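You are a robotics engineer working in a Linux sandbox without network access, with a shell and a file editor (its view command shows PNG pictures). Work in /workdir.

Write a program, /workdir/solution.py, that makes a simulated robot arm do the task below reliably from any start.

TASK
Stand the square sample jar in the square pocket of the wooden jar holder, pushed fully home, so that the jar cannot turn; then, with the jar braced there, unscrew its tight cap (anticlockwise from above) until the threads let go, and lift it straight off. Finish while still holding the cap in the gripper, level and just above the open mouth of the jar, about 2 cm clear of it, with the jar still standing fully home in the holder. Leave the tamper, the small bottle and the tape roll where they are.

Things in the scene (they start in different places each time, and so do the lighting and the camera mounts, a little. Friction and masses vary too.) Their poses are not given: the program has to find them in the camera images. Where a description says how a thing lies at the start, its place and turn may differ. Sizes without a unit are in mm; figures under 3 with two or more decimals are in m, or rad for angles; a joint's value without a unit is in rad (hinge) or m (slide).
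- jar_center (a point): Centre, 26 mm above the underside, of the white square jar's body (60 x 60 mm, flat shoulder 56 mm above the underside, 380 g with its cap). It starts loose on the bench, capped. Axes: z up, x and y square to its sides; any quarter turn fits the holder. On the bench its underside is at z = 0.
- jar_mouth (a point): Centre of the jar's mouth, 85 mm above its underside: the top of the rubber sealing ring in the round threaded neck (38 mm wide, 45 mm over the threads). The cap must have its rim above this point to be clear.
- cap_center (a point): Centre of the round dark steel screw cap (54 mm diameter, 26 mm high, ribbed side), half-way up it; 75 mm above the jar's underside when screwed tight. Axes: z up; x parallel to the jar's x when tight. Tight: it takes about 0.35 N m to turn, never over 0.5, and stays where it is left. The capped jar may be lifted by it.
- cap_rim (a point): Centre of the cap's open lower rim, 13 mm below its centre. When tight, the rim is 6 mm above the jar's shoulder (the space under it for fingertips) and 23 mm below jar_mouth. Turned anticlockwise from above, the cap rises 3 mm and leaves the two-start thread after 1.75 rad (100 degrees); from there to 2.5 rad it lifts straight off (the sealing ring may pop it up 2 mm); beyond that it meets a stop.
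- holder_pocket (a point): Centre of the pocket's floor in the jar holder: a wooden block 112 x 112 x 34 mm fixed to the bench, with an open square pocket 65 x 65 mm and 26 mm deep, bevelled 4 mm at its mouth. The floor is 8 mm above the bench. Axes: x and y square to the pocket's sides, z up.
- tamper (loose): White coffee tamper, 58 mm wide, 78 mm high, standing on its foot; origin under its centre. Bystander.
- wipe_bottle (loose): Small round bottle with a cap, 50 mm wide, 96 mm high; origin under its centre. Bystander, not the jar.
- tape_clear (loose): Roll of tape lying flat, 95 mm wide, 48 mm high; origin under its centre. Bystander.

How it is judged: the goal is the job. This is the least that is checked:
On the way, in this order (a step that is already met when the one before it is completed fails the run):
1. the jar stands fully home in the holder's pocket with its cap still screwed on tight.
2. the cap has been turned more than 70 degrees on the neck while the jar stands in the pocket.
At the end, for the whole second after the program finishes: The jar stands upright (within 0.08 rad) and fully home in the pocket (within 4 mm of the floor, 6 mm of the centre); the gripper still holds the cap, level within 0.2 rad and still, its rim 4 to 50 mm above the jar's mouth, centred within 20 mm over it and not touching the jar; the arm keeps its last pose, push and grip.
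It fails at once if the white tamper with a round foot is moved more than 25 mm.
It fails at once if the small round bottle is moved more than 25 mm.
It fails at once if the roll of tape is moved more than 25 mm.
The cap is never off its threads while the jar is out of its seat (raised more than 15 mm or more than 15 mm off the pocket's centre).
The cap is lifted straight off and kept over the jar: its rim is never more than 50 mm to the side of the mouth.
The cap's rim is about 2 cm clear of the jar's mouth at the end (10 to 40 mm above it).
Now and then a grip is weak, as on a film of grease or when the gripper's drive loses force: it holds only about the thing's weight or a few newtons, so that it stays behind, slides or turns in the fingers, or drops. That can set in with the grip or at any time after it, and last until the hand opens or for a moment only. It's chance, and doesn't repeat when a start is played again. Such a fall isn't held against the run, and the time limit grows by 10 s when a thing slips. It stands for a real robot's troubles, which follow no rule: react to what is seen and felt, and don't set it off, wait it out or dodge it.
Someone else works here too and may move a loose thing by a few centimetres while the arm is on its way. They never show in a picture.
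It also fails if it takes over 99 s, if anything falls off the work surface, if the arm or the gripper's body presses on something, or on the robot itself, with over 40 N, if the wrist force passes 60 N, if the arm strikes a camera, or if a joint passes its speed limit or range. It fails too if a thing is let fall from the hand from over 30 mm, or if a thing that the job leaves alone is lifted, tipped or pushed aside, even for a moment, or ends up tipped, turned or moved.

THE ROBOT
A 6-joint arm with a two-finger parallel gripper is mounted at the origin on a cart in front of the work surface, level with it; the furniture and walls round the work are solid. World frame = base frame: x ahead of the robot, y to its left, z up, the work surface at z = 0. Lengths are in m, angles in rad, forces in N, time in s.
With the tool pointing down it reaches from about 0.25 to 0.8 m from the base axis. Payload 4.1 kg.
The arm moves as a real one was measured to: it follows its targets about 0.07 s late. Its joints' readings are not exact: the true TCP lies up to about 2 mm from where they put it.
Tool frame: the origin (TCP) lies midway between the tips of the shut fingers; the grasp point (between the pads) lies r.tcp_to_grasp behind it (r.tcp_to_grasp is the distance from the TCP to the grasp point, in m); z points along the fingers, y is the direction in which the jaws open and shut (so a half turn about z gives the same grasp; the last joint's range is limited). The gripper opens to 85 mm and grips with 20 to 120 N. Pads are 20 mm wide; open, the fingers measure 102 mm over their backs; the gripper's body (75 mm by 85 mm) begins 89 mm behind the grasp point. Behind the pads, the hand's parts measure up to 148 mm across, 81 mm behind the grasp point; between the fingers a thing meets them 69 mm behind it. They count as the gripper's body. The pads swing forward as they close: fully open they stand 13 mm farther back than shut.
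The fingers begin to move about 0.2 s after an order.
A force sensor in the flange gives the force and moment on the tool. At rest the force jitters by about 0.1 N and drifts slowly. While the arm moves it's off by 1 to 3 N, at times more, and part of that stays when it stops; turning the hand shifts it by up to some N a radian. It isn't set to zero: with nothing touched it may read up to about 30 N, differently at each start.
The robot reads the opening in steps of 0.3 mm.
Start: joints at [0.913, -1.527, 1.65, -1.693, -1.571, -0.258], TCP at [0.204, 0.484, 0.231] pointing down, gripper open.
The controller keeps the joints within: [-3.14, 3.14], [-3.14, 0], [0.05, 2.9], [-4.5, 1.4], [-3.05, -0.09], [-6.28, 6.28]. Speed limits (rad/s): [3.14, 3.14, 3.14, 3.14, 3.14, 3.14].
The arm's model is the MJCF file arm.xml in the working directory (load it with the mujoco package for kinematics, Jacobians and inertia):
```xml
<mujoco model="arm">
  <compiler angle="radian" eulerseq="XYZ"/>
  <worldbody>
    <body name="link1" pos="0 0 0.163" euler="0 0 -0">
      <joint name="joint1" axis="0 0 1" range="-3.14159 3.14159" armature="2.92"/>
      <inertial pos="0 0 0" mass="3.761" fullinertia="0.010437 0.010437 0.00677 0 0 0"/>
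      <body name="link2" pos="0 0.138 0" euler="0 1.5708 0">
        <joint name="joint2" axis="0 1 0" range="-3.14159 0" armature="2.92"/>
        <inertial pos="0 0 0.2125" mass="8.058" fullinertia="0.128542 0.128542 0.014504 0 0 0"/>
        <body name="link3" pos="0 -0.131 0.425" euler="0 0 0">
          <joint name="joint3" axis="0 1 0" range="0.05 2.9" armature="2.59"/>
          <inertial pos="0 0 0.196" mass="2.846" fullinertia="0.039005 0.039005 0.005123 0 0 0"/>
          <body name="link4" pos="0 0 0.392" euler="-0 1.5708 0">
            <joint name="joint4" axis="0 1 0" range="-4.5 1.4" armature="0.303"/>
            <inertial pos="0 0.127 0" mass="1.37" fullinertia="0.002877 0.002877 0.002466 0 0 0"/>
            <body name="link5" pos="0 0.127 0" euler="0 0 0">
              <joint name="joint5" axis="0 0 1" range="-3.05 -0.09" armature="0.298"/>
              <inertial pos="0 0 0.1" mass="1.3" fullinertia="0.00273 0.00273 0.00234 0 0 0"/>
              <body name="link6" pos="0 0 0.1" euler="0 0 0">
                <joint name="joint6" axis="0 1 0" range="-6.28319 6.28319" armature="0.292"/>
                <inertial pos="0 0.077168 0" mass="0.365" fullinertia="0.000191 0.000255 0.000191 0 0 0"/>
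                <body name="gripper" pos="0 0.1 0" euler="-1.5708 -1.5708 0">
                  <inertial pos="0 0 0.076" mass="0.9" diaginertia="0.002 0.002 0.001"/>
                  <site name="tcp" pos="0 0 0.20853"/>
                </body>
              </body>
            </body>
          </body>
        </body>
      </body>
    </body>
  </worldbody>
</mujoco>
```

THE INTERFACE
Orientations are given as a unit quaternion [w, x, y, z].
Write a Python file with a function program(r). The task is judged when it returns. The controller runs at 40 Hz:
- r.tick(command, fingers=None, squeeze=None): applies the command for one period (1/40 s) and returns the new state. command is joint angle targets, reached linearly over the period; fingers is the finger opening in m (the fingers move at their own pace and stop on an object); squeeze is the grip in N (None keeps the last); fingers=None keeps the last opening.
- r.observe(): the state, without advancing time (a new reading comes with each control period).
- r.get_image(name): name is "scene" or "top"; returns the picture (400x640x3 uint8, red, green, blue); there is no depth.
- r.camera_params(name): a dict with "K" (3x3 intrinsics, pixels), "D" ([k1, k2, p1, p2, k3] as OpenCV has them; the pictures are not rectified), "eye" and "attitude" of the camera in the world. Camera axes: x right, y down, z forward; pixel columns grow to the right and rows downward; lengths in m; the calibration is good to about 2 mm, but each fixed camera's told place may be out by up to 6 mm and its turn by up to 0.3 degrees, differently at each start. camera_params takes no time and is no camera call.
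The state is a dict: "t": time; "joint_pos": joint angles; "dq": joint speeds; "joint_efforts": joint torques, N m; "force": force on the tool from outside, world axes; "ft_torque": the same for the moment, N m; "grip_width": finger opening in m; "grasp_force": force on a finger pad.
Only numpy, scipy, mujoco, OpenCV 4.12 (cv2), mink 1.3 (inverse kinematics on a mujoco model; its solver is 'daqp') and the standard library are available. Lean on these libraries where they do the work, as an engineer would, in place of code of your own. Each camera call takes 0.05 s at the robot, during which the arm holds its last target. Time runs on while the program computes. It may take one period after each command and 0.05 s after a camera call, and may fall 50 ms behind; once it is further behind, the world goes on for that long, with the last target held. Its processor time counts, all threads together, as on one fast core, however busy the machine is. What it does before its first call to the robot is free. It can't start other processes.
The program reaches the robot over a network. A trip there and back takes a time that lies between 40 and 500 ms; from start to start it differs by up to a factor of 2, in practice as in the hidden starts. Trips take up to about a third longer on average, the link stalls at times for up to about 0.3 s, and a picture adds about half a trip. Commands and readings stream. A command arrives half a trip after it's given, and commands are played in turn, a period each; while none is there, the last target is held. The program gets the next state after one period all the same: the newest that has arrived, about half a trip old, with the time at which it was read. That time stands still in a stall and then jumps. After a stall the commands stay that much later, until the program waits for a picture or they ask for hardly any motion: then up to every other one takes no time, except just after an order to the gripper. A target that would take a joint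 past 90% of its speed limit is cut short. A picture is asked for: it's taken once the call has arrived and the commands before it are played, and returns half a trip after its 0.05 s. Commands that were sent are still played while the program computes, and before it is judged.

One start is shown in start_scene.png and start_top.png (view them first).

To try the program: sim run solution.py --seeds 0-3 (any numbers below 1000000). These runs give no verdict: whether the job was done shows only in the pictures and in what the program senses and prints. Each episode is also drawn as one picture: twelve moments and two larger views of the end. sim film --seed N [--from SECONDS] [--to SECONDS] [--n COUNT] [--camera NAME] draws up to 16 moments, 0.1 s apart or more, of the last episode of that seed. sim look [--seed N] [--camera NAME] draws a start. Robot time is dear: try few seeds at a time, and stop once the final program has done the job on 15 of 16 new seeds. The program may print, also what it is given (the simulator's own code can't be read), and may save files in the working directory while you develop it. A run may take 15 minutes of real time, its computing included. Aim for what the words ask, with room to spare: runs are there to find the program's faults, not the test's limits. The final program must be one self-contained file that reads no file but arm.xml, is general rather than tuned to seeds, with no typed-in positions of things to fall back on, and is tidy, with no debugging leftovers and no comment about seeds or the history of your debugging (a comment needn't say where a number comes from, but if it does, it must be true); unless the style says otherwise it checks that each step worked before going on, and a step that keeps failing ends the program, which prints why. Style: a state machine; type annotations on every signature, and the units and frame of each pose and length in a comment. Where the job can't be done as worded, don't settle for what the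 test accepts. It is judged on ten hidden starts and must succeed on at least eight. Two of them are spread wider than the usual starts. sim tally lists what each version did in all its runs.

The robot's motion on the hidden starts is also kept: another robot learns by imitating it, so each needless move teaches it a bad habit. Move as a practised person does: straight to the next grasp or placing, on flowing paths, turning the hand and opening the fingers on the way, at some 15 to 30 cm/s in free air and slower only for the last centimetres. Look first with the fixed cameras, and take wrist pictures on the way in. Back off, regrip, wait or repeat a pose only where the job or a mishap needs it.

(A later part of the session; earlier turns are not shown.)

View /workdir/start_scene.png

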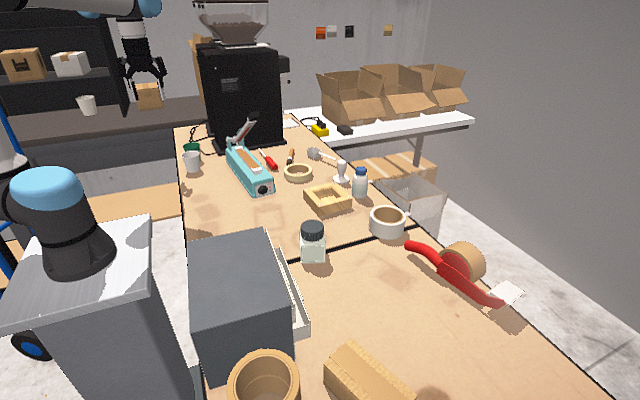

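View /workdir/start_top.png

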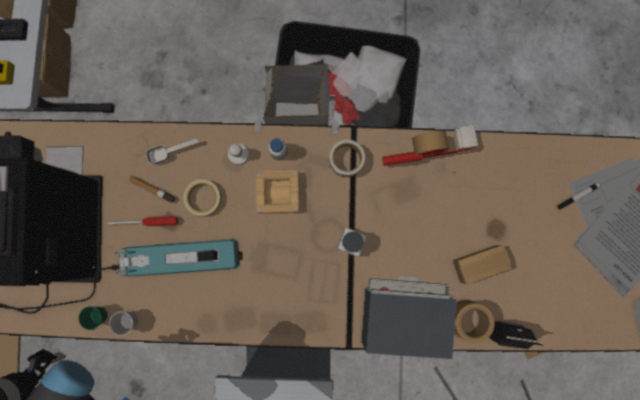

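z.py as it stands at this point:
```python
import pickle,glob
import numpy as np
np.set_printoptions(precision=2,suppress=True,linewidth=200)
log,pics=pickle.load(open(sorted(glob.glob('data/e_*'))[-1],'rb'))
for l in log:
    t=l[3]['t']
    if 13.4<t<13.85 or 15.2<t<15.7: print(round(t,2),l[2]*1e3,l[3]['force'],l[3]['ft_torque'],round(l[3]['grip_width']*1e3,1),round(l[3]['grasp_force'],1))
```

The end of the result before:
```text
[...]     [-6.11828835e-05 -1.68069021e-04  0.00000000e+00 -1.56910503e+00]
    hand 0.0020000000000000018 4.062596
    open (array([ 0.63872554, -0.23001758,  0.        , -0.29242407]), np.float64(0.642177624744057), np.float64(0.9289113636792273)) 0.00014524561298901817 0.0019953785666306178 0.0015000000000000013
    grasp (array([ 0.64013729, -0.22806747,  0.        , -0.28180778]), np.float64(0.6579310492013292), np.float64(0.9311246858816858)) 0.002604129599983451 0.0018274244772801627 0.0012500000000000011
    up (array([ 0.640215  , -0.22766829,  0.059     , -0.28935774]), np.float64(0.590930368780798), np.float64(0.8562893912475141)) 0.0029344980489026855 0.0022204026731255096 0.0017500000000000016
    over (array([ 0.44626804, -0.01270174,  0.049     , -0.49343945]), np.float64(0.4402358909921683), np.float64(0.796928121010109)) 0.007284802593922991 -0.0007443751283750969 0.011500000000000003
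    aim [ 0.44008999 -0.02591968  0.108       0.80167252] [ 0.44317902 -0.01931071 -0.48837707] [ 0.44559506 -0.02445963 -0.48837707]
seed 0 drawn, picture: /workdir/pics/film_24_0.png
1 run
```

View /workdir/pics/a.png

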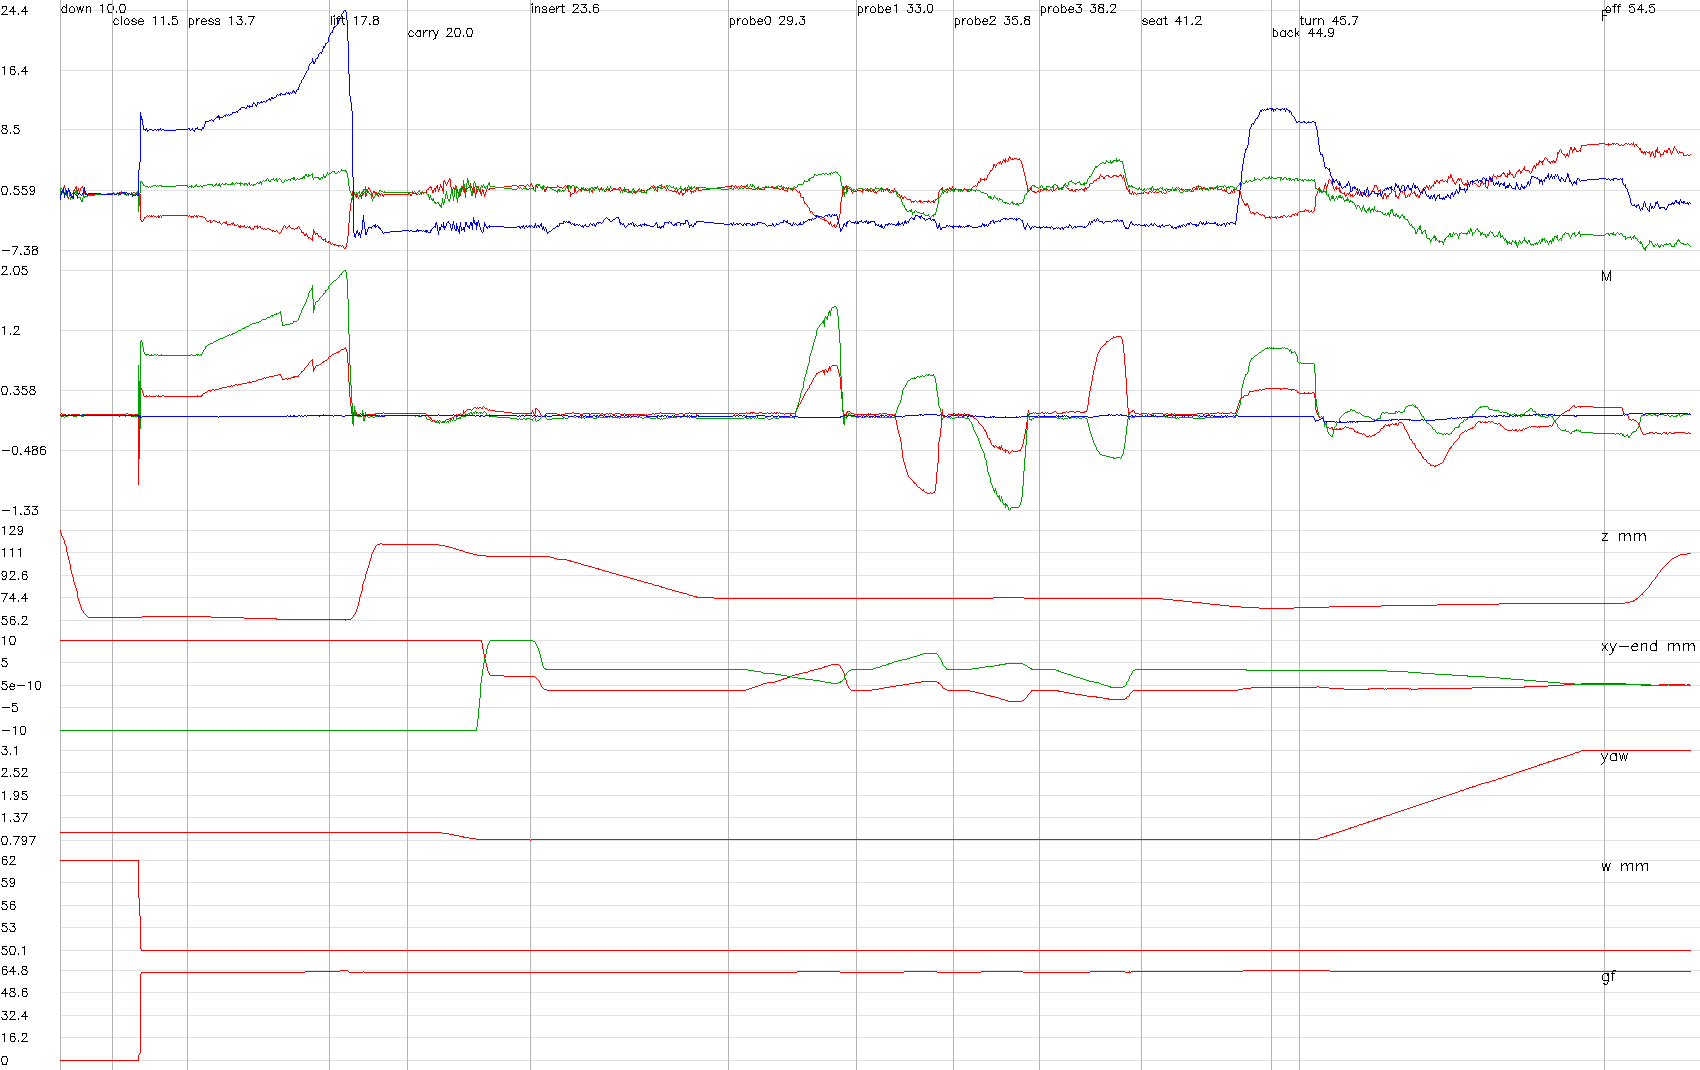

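```bash
cd /workdir; cat > z.py <<'E'
import pickle,glob,cv2
import numpy as np
np.set_printoptions(precision=2,suppress=True,linewidth=200)
log,pics=pickle.load(open(sorted(glob.glob('data/e_*'))[-1],'rb'))
for i,l in enumerate(log):
    t=l[3]['t']
    if (13.7<t<18.6 and i%8==0) or (29<t<41 and i%8==0) or (t>43.5 and i%8==0): print(l[0],round(t,2),l[1]*1e3,(l[2]-l[1])[:3]*1e3,l[3]['force'],l[3]['ft_torque'],round(l[3]['grasp_force'],1),round(l[3]['joint_efforts'][5],2))
L=[cv2.resize(pics[k+'scene'][0][110:240,210:310,::-1],None,fx=4,fy=4,interpolation=cv2.INTER_CUBIC) for k in('over','in','turned','end')]
cv2.imwrite('pics/b.png',np.hstack(L))
E
python z.py
```

View /workdir/pics/b.png

```text
press 13.88 [ 636.97 -229.06   57.78  995.77] [ 0.21 -0.2   1.  ] [-4.9   5.01 -2.91] [ 0.47  0.84 -0.06] 62.8 0.02
press 14.07 [ 636.97 -229.06   57.58  995.77] [ 0.21 -0.2   1.2 ] [-5.09  5.05 -2.73] [ 0.47  0.84 -0.06] 62.8 -0.01
press 14.28 [ 636.97 -229.06   57.38  995.77] [ 0.23 -0.21  1.32] [-5.71  5.33 -1.61] [ 0.54  0.99 -0.05] 62.8 -0.01
press 14.47 [ 636.97 -229.06   57.18  995.77] [ 0.23 -0.21  1.35] [-5.65  5.17 -1.16] [ 0.56  1.03 -0.05] 62.8 0.03
press 14.68 [ 636.97 -229.06   56.98  995.77] [ 0.24 -0.22  1.38] [-5.97  5.4  -1.1 ] [ 0.59  1.08 -0.05] 62.8 -0.03
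press 14.88 [ 636.97 -229.06   56.78  995.77] [ 0.25 -0.22  1.41] [-6.09  5.24 -0.76] [ 0.6   1.13 -0.05] 62.9 0.0
press 15.08 [ 636.97 -229.06   56.58  995.77] [ 0.25 -0.22  1.45] [-6.3   5.6  -0.24] [ 0.63  1.16 -0.05] 62.9 -0.07
press 15.25 [ 636.97 -229.06   56.38  995.77] [ 0.26 -0.22  1.52] [-6.33  5.46  0.24] [ 0.64  1.21 -0.05] 62.9 0.01
press 15.47 [ 636.97 -229.06   56.18  995.77] [ 0.27 -0.23  1.51] [-6.56  5.28  0.26] [ 0.66  1.26 -0.06] 63.0 -0.01
press 15.68 [ 636.97 -229.06   55.98  995.77] [ 0.27 -0.23  1.53] [-6.17  5.5   0.73] [ 0.69  1.3  -0.06] 63.0 0.0
press 15.87 [ 636.97 -229.06   55.78  995.77] [ 0.28 -0.23  1.57] [-6.73  5.8   1.04] [ 0.72  1.34 -0.06] 63.0 -0.07
press 16.09 [ 636.97 -229.06   55.58  995.77] [ 0.29 -0.24  1.59] [-6.86  5.95  1.57] [ 0.75  1.39 -0.05] 63.1 -0.06
press 16.27 [ 636.97 -229.06   55.38  995.77] [ 0.29 -0.24  1.64] [-7.01  5.75  1.95] [ 0.76  1.43 -0.06] 63.1 -0.02
press 16.48 [ 636.97 -229.06   55.18  995.77] [ 0.37 -0.28  1.69] [-6.29  5.7   1.94] [ 0.71  1.26 -0.05] 63.1 -0.01
press 16.68 [ 636.97 -229.06   54.98  995.77] [ 0.38 -0.28  1.73] [-6.65  6.08  2.07] [ 0.73  1.29 -0.05] 63.1 0.03
press 16.88 [ 636.97 -229.06   54.78  995.77] [ 0.39 -0.29  1.75] [-6.42  5.96  2.68] [ 0.75  1.34 -0.04] 63.2 0.02
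press 17.07 [ 636.97 -229.06   54.58  995.77] [ 0.42 -0.3   1.9 ] [-7.5   6.61  4.59] [ 0.87  1.57 -0.05] 63.4 0.02
press 17.29 [ 636.97 -229.06   54.38  995.77] [ 0.45 -0.32  2.05] [-8.27  6.47  6.68] [ 0.99  1.82 -0.05] 63.5 -0.0
press 17.49 [ 636.97 -229.06   54.18  995.77] [ 0.58 -0.38  2.21] [-7.73  6.08  7.44] [ 0.91  1.65 -0.05] 63.6 -0.02
press 17.67 [ 636.97 -229.06   53.98  995.77] [ 0.63 -0.41  2.37] [-8.3   6.19  8.72] [ 0.97  1.75 -0.04] 63.8 -0.02
lift 17.89 [ 636.97 -229.06   54.42  995.77] [ 0.7  -0.44  1.86] [-8.8   7.05 10.66] [ 1.06  1.87 -0.05] 64.0 0.04
lift 18.08 [ 636.97 -229.06   64.33  995.77] [ 0.76 -0.48 -8.08] [-8.86  7.05 12.02] [ 1.11  1.97 -0.04] 64.1 -0.04
lift 18.26 [ 636.97 -229.06   85.94  995.77] [  0.8  -0.5 -29.7] [-9.05  7.02 12.71] [ 1.13  2.   -0.04] 64.2 0.0
lift 18.49 [ 636.97 -229.06  107.54  995.77] [ -0.08   0.04 -47.01] [ -2.13   4.24 -16.83] [ 0.3   0.11 -0.04] 63.3 0.02
probe0 29.34 [440.22 -25.99  74.   801.67] [-0.39  0.17 -0.28] [ -1.04   4.84 -15.11] [ 0.22 -0.05 -0.05] 63.3 0.03
probe0 29.54 [440.75 -26.27  74.   801.67] [-0.92  0.45 -0.28] [ -1.14   4.88 -15.19] [ 0.22 -0.05 -0.05] 63.3 0.04
probe0 29.75 [441.28 -26.55  74.   801.67] [-1.42  0.72 -0.28] [ -1.03   5.05 -15.19] [ 0.23 -0.04 -0.05] 63.3 -0.01
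probe0 29.93 [441.81 -26.83  74.   801.67] [-1.53  0.78 -0.27] [ -1.33   5.08 -15.35] [ 0.23 -0.04 -0.05] 63.4 0.04
probe0 30.12 [442.34 -27.12  74.   801.67] [-1.58  0.8  -0.28] [ -1.39   4.86 -15.14] [ 0.22 -0.04 -0.05] 63.3 0.02
probe0 30.32 [442.87 -27.4   74.   801.67] [-1.58  0.8  -0.28] [ -1.44   4.95 -15.11] [ 0.22 -0.04 -0.05] 63.3 0.04
probe0 30.53 [443.4  -27.68  74.   801.67] [-1.78  0.9  -0.28] [ -1.12   4.93 -15.07] [ 0.23 -0.05 -0.05] 63.3 -0.05
probe0 30.73 [443.93 -27.96  74.   801.67] [-1.93  0.99 -0.28] [ -1.42   5.02 -15.06] [ 0.23 -0.04 -0.05] 63.3 -0.03
probe0 30.93 [444.46 -28.24  74.   801.67] [-1.93  0.99 -0.28] [ -1.56   4.89 -14.94] [ 0.23 -0.03 -0.05] 63.3 0.03
probe0 31.14 [444.99 -28.52  74.   801.67] [-1.91  0.98 -0.28] [ -1.51   4.91 -14.96] [ 0.22 -0.04 -0.05] 63.3 0.01
probe0 31.33 [445.52 -28.81  74.   801.67] [-2.01  1.03 -0.32] [ -2.15   5.3  -14.98] [ 0.37  0.25 -0.07] 63.4 -0.05
probe0 31.52 [446.05 -29.09  74.   801.67] [-2.18  1.12 -0.39] [ -3.46   5.73 -14.82] [ 0.53  0.61 -0.07] 63.4 -0.1
probe0 31.75 [446.32 -29.23  74.   801.67] [-1.98  1.02 -0.47] [ -4.97   6.55 -14.43] [ 0.73  1.05 -0.07] 63.4 -0.07
probe0 31.82 [446.32 -29.23  74.   801.67] [-1.85  0.95 -0.51] [ -5.04   6.53 -14.11] [ 0.79  1.18 -0.07] 63.4 -0.03
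probe0 32.15 [443.2  -27.57  74.   801.67] [ 2.06 -1.14 -0.55] [ -5.78   6.62 -13.93] [ 0.84  1.43 -0.07] 63.4 -0.01
probe0 32.33 [440.09 -25.92  74.   801.67] [ 5.43 -2.93 -0.57] [ -6.33   6.93 -13.96] [ 0.9   1.53 -0.06] 63.4 -0.0
probe0 32.55 [440.09 -25.92  74.   801.67] [ 4.29 -2.28 -0.49] [ -2.12   4.86 -15.78] [ 0.37  0.21 -0.05] 63.3 0.03
probe0 32.7 [440.09 -25.92  74.   801.67] [ 0.94 -0.52 -0.24] [ -1.12   5.02 -15.1 ] [ 0.24 -0.02 -0.05] 63.3 0.04
probe0 32.93 [440.09 -25.92  74.   801.67] [-0.26  0.1  -0.26] [ -1.67   4.52 -14.84] [ 0.22 -0.03 -0.05] 63.3 -0.03
probe1 33.14 [440.37 -25.39  74.   801.67] [-0.54 -0.43 -0.28] [ -1.66   4.68 -15.02] [ 0.21 -0.03 -0.05] 63.3 0.02
probe1 33.33 [440.65 -24.86  74.   801.67] [-0.82 -0.96 -0.27] [ -1.6    4.69 -14.94] [ 0.21 -0.03 -0.05] 63.3 0.0
probe1 33.54 [440.93 -24.33  74.   801.67] [-0.92 -1.15 -0.28] [ -1.96   4.74 -15.28] [ 0.22 -0.03 -0.05] 63.3 0.0
probe1 33.74 [441.22 -23.8   74.   801.67] [-0.92 -1.15 -0.28] [ -1.74   4.59 -15.78] [ 0.22 -0.03 -0.04] 63.3 -0.01
probe1 33.93 [441.5  -23.27  74.   801.67] [-0.93 -1.17 -0.27] [ -1.84   4.34 -15.24] [ 0.2  -0.04 -0.05] 63.3 -0.0
probe1 34.14 [441.78 -22.74  74.   801.67] [-0.95 -1.21 -0.28] [ -1.92   3.72 -15.17] [ 0.03  0.09 -0.06] 63.3 -0.01
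probe1 34.34 [442.06 -22.21  74.   801.67] [-1.03 -1.39 -0.28] [ -2.43   2.46 -14.94] [-0.48  0.39 -0.05] 63.4 -0.03
probe1 34.54 [442.2  -21.95  74.   801.67] [-0.92 -1.23 -0.27] [ -3.15   1.94 -14.28] [-0.71  0.51 -0.04] 63.4 -0.01
probe1 34.75 [442.2  -21.95  74.   801.67] [-0.63 -0.73 -0.27] [ -3.03   1.55 -14.22] [-0.81  0.54 -0.03] 63.4 0.09
probe1 34.94 [441.15 -23.93  74.   801.67] [ 0.65  1.67 -0.26] [ -3.04   1.14 -14.7 ] [-0.89  0.55 -0.02] 63.4 0.01
probe1 35.15 [440.09 -25.92  74.   801.67] [ 1.72  3.67 -0.26] [ -3.12   1.2  -14.59] [-0.9   0.56 -0.02] 63.4 0.01
probe1 35.33 [440.09 -25.92  74.   801.67] [ 1.3   3.01 -0.31] [ -2.03   3.26 -15.59] [-0.23  0.14 -0.04] 63.3 -0.04
probe1 35.54 [440.09 -25.92  74.   801.67] [-0.15  0.29 -0.27] [ -1.56   4.22 -15.47] [ 0.17 -0.02 -0.05] 63.3 0.11
probe1 35.74 [440.09 -25.92  74.   801.67] [-0.26  0.09 -0.27] [ -1.53   4.38 -15.8 ] [ 0.22 -0.04 -0.04] 63.3 0.01
probe2 35.92 [439.56 -25.64  74.   801.67] [ 0.28 -0.18 -0.27] [ -1.66   4.65 -15.42] [ 0.21 -0.04 -0.04] 63.3 0.01
probe2 36.15 [439.03 -25.36  74.   801.67] [ 0.8  -0.46 -0.28] [ -1.69   4.5  -15.38] [ 0.21 -0.04 -0.05] 63.3 -0.04
probe2 36.34 [438.5  -25.08  74.   801.67] [ 1.   -0.55 -0.25] [ -1.07   4.51 -15.66] [ 0.17 -0.19 -0.05] 63.3 -0.01
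probe2 36.52 [437.97 -24.79  74.   801.67] [ 1.15 -0.63 -0.19] [ -0.41   4.31 -15.46] [ 0.07 -0.41 -0.05] 63.4 0.0
probe2 36.74 [437.44 -24.51  74.   801.67] [ 1.24 -0.69 -0.1 ] [  0.27   3.94 -15.51] [-0.1  -0.76 -0.06] 63.4 0.04
probe2 36.93 [437.04 -24.3   74.   801.67] [ 1.3  -0.72  0.01] [  1.8    3.86 -15.07] [-0.25 -1.09 -0.06] 63.4 -0.03
probe2 37.14 [437.04 -24.3   74.   801.67] [ 0.83 -0.46  0.05] [  1.87   3.29 -14.55] [-0.23 -1.14 -0.07] 63.4 -0.01
probe2 37.33 [437.88 -24.75  74.   801.67] [-0.46  0.24  0.08] [  2.42   2.83 -14.51] [-0.31 -1.31 -0.06] 63.4 -0.11
probe2 37.54 [440.04 -25.89  74.   801.67] [-2.7   1.43  0.09] [  2.68   2.66 -14.55] [-0.31 -1.3  -0.06] 63.4 -0.05
probe2 37.74 [440.09 -25.92  74.   801.67] [-2.63  1.36  0.06] [  1.7    2.88 -14.67] [-0.24 -1.1  -0.06] 63.4 -0.02
probe2 37.93 [440.09 -25.92  74.   801.67] [-0.99  0.48 -0.26] [ -1.59   4.76 -15.45] [ 0.2  -0.07 -0.05] 63.3 0.0
probe2 38.11 [440.09 -25.92  74.   801.67] [-0.26  0.1  -0.29] [ -1.81   4.97 -15.53] [ 0.23 -0.04 -0.05] 63.3 0.02
probe3 38.34 [439.88 -26.32  74.   801.67] [-0.05  0.5  -0.28] [ -1.58   4.8  -15.56] [ 0.23 -0.03 -0.05] 63.3 -0.01
probe3 38.54 [439.6  -26.85  74.   801.67] [ 0.23  1.03 -0.28] [ -1.44   4.86 -15.76] [ 0.23 -0.03 -0.05] 63.3 -0.03
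probe3 38.73 [439.32 -27.38  74.   801.67] [ 0.42  1.37 -0.28] [ -1.37   5.17 -15.58] [ 0.24 -0.04 -0.04] 63.3 0.01
probe3 38.93 [439.03 -27.91  74.   801.67] [ 0.41  1.35 -0.27] [ -1.26   5.14 -15.96] [ 0.23 -0.06 -0.05] 63.3 0.0
probe3 39.14 [438.75 -28.44  74.   801.67] [ 0.39  1.33 -0.28] [ -1.47   5.75 -15.44] [ 0.25 -0.04 -0.06] 63.3 0.01
probe3 39.34 [438.47 -28.97  74.   801.67] [ 0.44  1.41 -0.27] [ -1.44   5.52 -15.55] [ 0.25 -0.04 -0.05] 63.3 -0.03
probe3 39.54 [438.19 -29.5   74.   801.67] [ 0.44  1.42 -0.28] [ -1.48   5.22 -15.47] [ 0.24 -0.04 -0.05] 63.3 0.01
probe3 39.73 [437.91 -30.03  74.   801.67] [ 0.52  1.54 -0.25] [ -0.63   6.54 -14.89] [ 0.63 -0.28 -0.07] 63.4 -0.02
probe3 39.91 [437.77 -30.29  74.   801.67] [ 0.51  1.48 -0.22] [ -0.06   7.74 -14.4 ] [ 1.04 -0.49 -0.05] 63.4 0.03
probe3 40.12 [437.77 -30.29  74.   801.67] [ 0.26  1.   -0.2 ] [ -0.02   8.08 -14.96] [ 1.2  -0.56 -0.04] 63.4 0.04
probe3 40.34 [438.93 -28.11  74.   801.67] [-1.18 -1.71 -0.19] [  0.19   8.14 -14.86] [ 1.28 -0.6  -0.03] 63.4 0.06
probe3 40.52 [440.09 -25.92  74.   801.67] [-2.36 -3.92 -0.19] [  0.34   8.57 -14.8 ] [ 1.31 -0.6  -0.03] 63.4 0.01
probe3 40.73 [440.09 -25.92  74.   801.67] [-2.07 -3.24 -0.27] [ -1.26   5.89 -15.62] [ 0.63 -0.22 -0.03] 63.3 0.11
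probe3 40.92 [440.09 -25.92  74.   801.67] [-0.52 -0.39 -0.27] [ -1.77   4.96 -15.22] [ 0.26 -0.03 -0.05] 63.4 -0.1
seat 43.53 [440.09 -25.92  66.8  801.67] [-0.26  0.1   1.24] [ -1.6    4.88 -15.17] [ 0.23 -0.03 -0.05] 63.4 0.01
seat 43.74 [440.09 -25.92  66.2  801.67] [-0.26  0.1   1.22] [ -1.95   4.99 -14.99] [ 0.23 -0.02 -0.05] 63.4 -0.01
seat 43.88 [440.09 -25.92  65.6  801.67] [-0.26  0.1   1.41] [ -1.49   4.69 -15.24] [ 0.23 -0.03 -0.05] 63.4 -0.01
seat 44.13 [440.09 -25.92  65.07 801.67] [0.05 0.02 1.55] [-3.28  5.44 -6.2 ] [ 0.47  0.5  -0.05] 64.2 -0.04
seat 44.33 [440.09 -25.92  65.07 801.67] [ 0.24 -0.05  1.41] [-4.71  5.74 -2.15] [ 0.53  0.78 -0.05] 64.6 -0.05
seat 44.52 [440.09 -25.92  65.07 801.67] [ 0.31 -0.09  0.95] [-4.51  6.12 -1.25] [ 0.55  0.85 -0.06] 64.7 -0.01
seat 44.74 [440.09 -25.92  65.07 801.67] [ 0.34 -0.1   0.54] [-5.29  6.12 -0.18] [ 0.57  0.94 -0.06] 64.8 -0.04
back 44.93 [440.09 -25.92  65.08 801.67] [ 0.35 -0.1   0.54] [-5.03  6.33 -0.09] [ 0.58  0.94 -0.06] 64.8 -0.06
back 45.11 [440.09 -25.92  65.79 801.67] [ 0.35 -0.1  -0.17] [-5.13  6.21 -0.06] [ 0.58  0.94 -0.05] 64.8 0.04
back 45.34 [440.09 -25.92  65.87 801.67] [ 0.35 -0.1  -0.26] [-5.2   6.1   0.01] [ 0.58  0.94 -0.05] 64.8 -0.03
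back 45.51 [440.09 -25.92  65.87 801.67] [ 0.33 -0.09 -0.05] [-4.88  5.86 -0.74] [ 0.55  0.86 -0.05] 64.8 -0.0
turn 45.73 [440.08 -25.92  65.91 809.17] [ 0.33 -0.1   0.45] [-4.32  5.94 -1.57] [ 0.51  0.73 -0.06] 64.7 -0.03
turn 45.94 [440.04 -25.89  66.19 869.17] [ 0.38 -0.12  0.18] [-4.21  5.83 -1.94] [ 0.51  0.73 -0.05] 64.7 -0.02
turn 46.15 [439.99 -25.87  66.46 929.17] [ 0.42 -0.14 -0.1 ] [-4.25  5.91 -1.69] [ 0.51  0.71 -0.08] 64.7 -0.73
turn 46.34 [439.99 -25.87  66.71 989.17] [ 0.51 -0.22 -0.13] [-1.77  4.61 -6.  ] [ 0.16 -0.04 -0.1 ] 64.4 -0.15
turn 46.54 [ 440.    -25.87   66.88 1049.17] [ 0.34 -0.18 -0.18] [-1.08  3.82 -7.88] [ 0.02 -0.2  -0.12] 64.1 -0.19
turn 46.74 [ 440.02  -25.89   67.01 1109.17] [ 0.18 -0.11 -0.18] [-1.55  3.16 -9.7 ] [ 0.   -0.2  -0.13] 64.0 -0.15
turn 46.92 [ 440.04  -25.91   67.13 1169.17] [ 0.09 -0.08 -0.2 ] [-1.66  3.84 -9.78] [ 0.02 -0.03 -0.13] 63.9 -0.13
turn 47.14 [ 440.04  -25.94   67.24 1229.17] [ 0.05 -0.05 -0.18] [-2.13  3.33 -9.57] [ 0.03  0.05 -0.13] 63.9 -0.14
turn 47.34 [ 440.03  -25.97   67.34 1289.17] [ 0.05 -0.05 -0.18] [ -2.18   2.46 -10.35] [-0.03  0.06 -0.13] 63.8 -0.18
turn 47.54 [ 440.03  -26.02   67.44 1349.17] [ 0.06 -0.03 -0.17] [ -1.87   2.09 -11.47] [-0.07 -0.   -0.12] 63.8 -0.16
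turn 47.72 [ 440.03  -26.08   67.52 1409.17] [ 0.07 -0.02 -0.17] [ -2.15   1.96 -11.12] [-0.1  -0.03 -0.13] 63.8 -0.12
turn 47.94 [ 440.04  -26.13   67.61 1469.17] [ 0.07  0.01 -0.14] [ -0.98   1.71 -11.09] [-0.06 -0.07 -0.11] 63.8 -0.11
turn 48.15 [ 440.04  -26.19   67.7  1529.17] [ 0.06  0.05 -0.13] [ -2.62   1.32 -10.75] [ 0.03  0.03 -0.11] 63.8 -0.09
turn 48.35 [ 440.04  -26.26   67.79 1589.17] [ 0.07  0.07 -0.13] [ -1.96   1.68 -10.53] [ 0.07  0.02 -0.1 ] 63.9 -0.15
turn 48.52 [ 440.04  -26.32   67.9  1649.17] [ 0.08  0.1  -0.16] [-2.27  1.41 -9.92] [ 0.08  0.05 -0.1 ] 63.9 -0.15
turn 48.75 [ 440.04  -26.39   68.   1709.17] [ 0.08  0.09 -0.15] [ -1.62   1.01 -10.18] [ 0.04  0.05 -0.09] 63.9 -0.15
turn 48.92 [ 440.04  -26.47   68.1  1769.17] [ 0.06  0.06 -0.17] [ -2.08  -0.08 -10.5 ] [-0.14  0.14 -0.1 ] 63.9 -0.23
turn 49.12 [ 440.04  -26.58   68.2  1829.17] [ 0.06  0.06 -0.17] [ -2.18  -0.86 -10.24] [-0.28  0.1  -0.11] 63.8 -0.18
turn 49.33 [ 440.04  -26.69   68.3  1889.17] [ 0.09  0.04 -0.16] [ -1.16  -0.86 -10.64] [-0.42 -0.06 -0.1 ] 63.8 -0.12
turn 49.52 [ 440.05  -26.81   68.38 1949.17] [ 0.1   0.04 -0.14] [ -1.23  -1.98 -11.39] [-0.51 -0.16 -0.1 ] 63.8 -0.14
turn 49.72 [ 440.08  -26.94   68.45 2009.17] [ 0.09  0.07 -0.11] [ -0.29  -2.08 -11.4 ] [-0.5  -0.26 -0.1 ] 63.8 -0.11
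turn 49.94 [ 440.11  -27.08   68.53 2069.17] [ 0.09  0.12 -0.08] [ -0.24  -1.95 -11.48] [-0.39 -0.27 -0.09] 63.8 -0.12
turn 50.14 [ 440.15  -27.21   68.61 2129.17] [ 0.07  0.16 -0.07] [ -0.27  -1.54 -11.01] [-0.23 -0.23 -0.08] 63.8 -0.07
turn 50.33 [ 440.19  -27.33   68.7  2189.17] [ 0.06  0.2  -0.09] [ -0.27  -1.33 -10.74] [-0.11 -0.17 -0.07] 63.8 -0.12
turn 50.54 [ 440.22  -27.45   68.8  2249.17] [ 0.07  0.2  -0.08] [ -0.89  -1.38 -10.67] [-0.02 -0.06 -0.06] 63.9 -0.16
turn 50.73 [ 440.25  -27.56   68.9  2309.17] [ 0.07  0.23 -0.11] [-0.76 -1.48 -9.73] [ 0.03  0.   -0.06] 63.9 -0.11
turn 50.93 [ 440.28  -27.67   69.02 2369.17] [ 0.07  0.24 -0.13] [-0.99 -1.07 -9.48] [ 0.1   0.12 -0.05] 64.0 -0.1
turn 51.12 [ 440.3   -27.79   69.14 2429.17] [ 0.05  0.29 -0.19] [-1.25 -1.68 -9.13] [ 0.1   0.13 -0.06] 64.0 -0.77
turn 51.33 [ 440.33  -27.91   69.27 2489.17] [ 0.06  0.29 -0.2 ] [ 0.54 -1.45 -9.92] [ 0.1   0.06 -0.05] 64.0 -0.14
turn 51.53 [ 440.38  -28.03   69.38 2549.17] [ 0.03  0.3  -0.21] [ 0.27 -1.69 -9.75] [ 0.05  0.04 -0.04] 64.0 -0.03
turn 51.73 [ 440.43  -28.16   69.49 2609.17] [ 0.    0.29 -0.2 ] [  0.59  -2.21 -10.41] [-0.01  0.01 -0.05] 64.0 -0.08
turn 51.94 [ 440.48  -28.31   69.54 2669.17] [-0.01  0.31 -0.13] [  0.25  -2.5  -10.65] [-0.02  0.01 -0.05] 63.9 -0.13
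turn 52.13 [ 440.53  -28.45   69.54 2729.17] [-0.01  0.34 -0.01] [ 0.75 -2.53 -9.95] [-0.02  0.   -0.05] 63.9 -0.08
turn 52.33 [ 440.6   -28.59   69.54 2789.17] [-0.03  0.35  0.1 ] [ 1.02 -2.12 -9.53] [ 0.03  0.06 -0.03] 63.9 -0.09
turn 52.53 [ 440.66  -28.73   69.56 2849.17] [-0.01  0.35  0.15] [ 1.25 -2.52 -9.04] [ 0.04  0.05 -0.04] 64.0 -0.11
turn 52.73 [ 440.74  -28.87   69.58 2909.17] [-0.02  0.35  0.14] [ 1.87 -1.9  -9.89] [ 0.05 -0.01 -0.03] 64.0 -0.1
turn 52.94 [ 440.83  -29.01   69.6  2969.17] [-0.04  0.35  0.12] [ 2.24 -2.25 -9.22] [ 0.05 -0.01 -0.03] 64.0 -0.1
turn 53.12 [ 440.91  -29.14   69.63 3029.17] [-0.05  0.38  0.11] [ 2.54 -1.72 -8.9 ] [ 0.14 -0.12 -0.04] 64.0 -0.11
turn 53.33 [ 441.02  -29.27   69.66 3089.17] [-0.03  0.4   0.12] [ 3.21 -1.3  -9.28] [ 0.23 -0.21 -0.04] 64.0 -0.08
turn 53.53 [ 441.03  -29.28   69.66 3096.67] [0.05 0.3  0.14] [ 4.13 -1.86 -9.43] [ 0.29 -0.26 -0.04] 64.0 -0.1
turn 53.73 [ 441.03  -29.28   69.66 3096.67] [0.12 0.2  0.15] [ 3.56 -1.45 -9.67] [ 0.31 -0.21 -0.04] 64.0 -0.09
off 54.57 [ 441.03  -29.28   69.68 3096.67] [0.23 0.06 0.16] [ 4.51 -1.24 -9.26] [ 0.31 -0.26 -0.04] 64.0 -0.05
off 54.77 [ 441.03  -29.28   70.5  3096.67] [ 0.23  0.07 -0.65] [ 4.54 -1.11 -9.21] [ 0.31 -0.26 -0.04] 64.0 -0.06
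off 54.98 [ 441.03  -29.28   73.29 3096.67] [ 0.23  0.07 -3.45] [ 4.36 -1.2  -9.13] [ 0.31 -0.26 -0.04] 64.0 -0.07
off 55.15 [ 441.03  -29.28   78.3  3096.67] [ 0.18  0.06 -8.23] [  4.55  -1.91 -10.41] [ 0.21 -0.29 -0.03] 63.9 -0.05
off 55.37 [ 441.03  -29.28   85.02 3096.67] [  0.01   0.08 -13.12] [  4.7   -1.6  -12.68] [ 0.14 -0.23 -0.01] 63.7 -0.01
off 55.57 [ 441.03  -29.28   92.46 3096.67] [ -0.04   0.06 -16.45] [  3.94  -2.22 -13.26] [ 0.01 -0.06 -0.01] 63.6 0.02
off 55.73 [ 441.03  -29.28   99.46 3096.67] [ -0.07   0.02 -18.47] [  3.53  -2.91 -13.03] [-0.06 -0.   -0.01] 63.7 0.01
off 55.98 [ 441.03  -29.28  104.97 3096.67] [ -0.05   0.02 -14.95] [  2.85  -2.64 -12.57] [-0.04  0.   -0.01] 63.7 -0.03
off 56.14 [ 441.03  -29.28  108.33 3096.67] [ -0.04   0.01 -12.49] [  2.9   -2.86 -13.15] [-0.05  0.01 -0.02] 63.7 -0.0
off 56.36 [ 441.03  -29.28  109.57 3096.67] [-0.03  0.02 -6.87] [  3.9   -2.71 -12.63] [-0.05 -0.   -0.01] 63.7 -0.03
off 56.56 [ 441.03  -29.28  109.66 3096.67] [-0.03  0.02 -2.6 ] [  3.9   -2.58 -12.04] [-0.05 -0.02 -0.01] 63.7 -0.04
off 56.78 [ 441.03  -29.28  109.66 3096.67] [-0.04  0.01 -0.46] [  3.23  -2.64 -12.26] [-0.05  0.   -0.02] 63.7 0.01
off 56.96 [ 441.03  -29.28  109.66 3096.67] [-0.03  0.01 -0.05] [  2.98  -2.73 -12.27] [-0.05  0.   -0.01] 63.7 -0.03
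```

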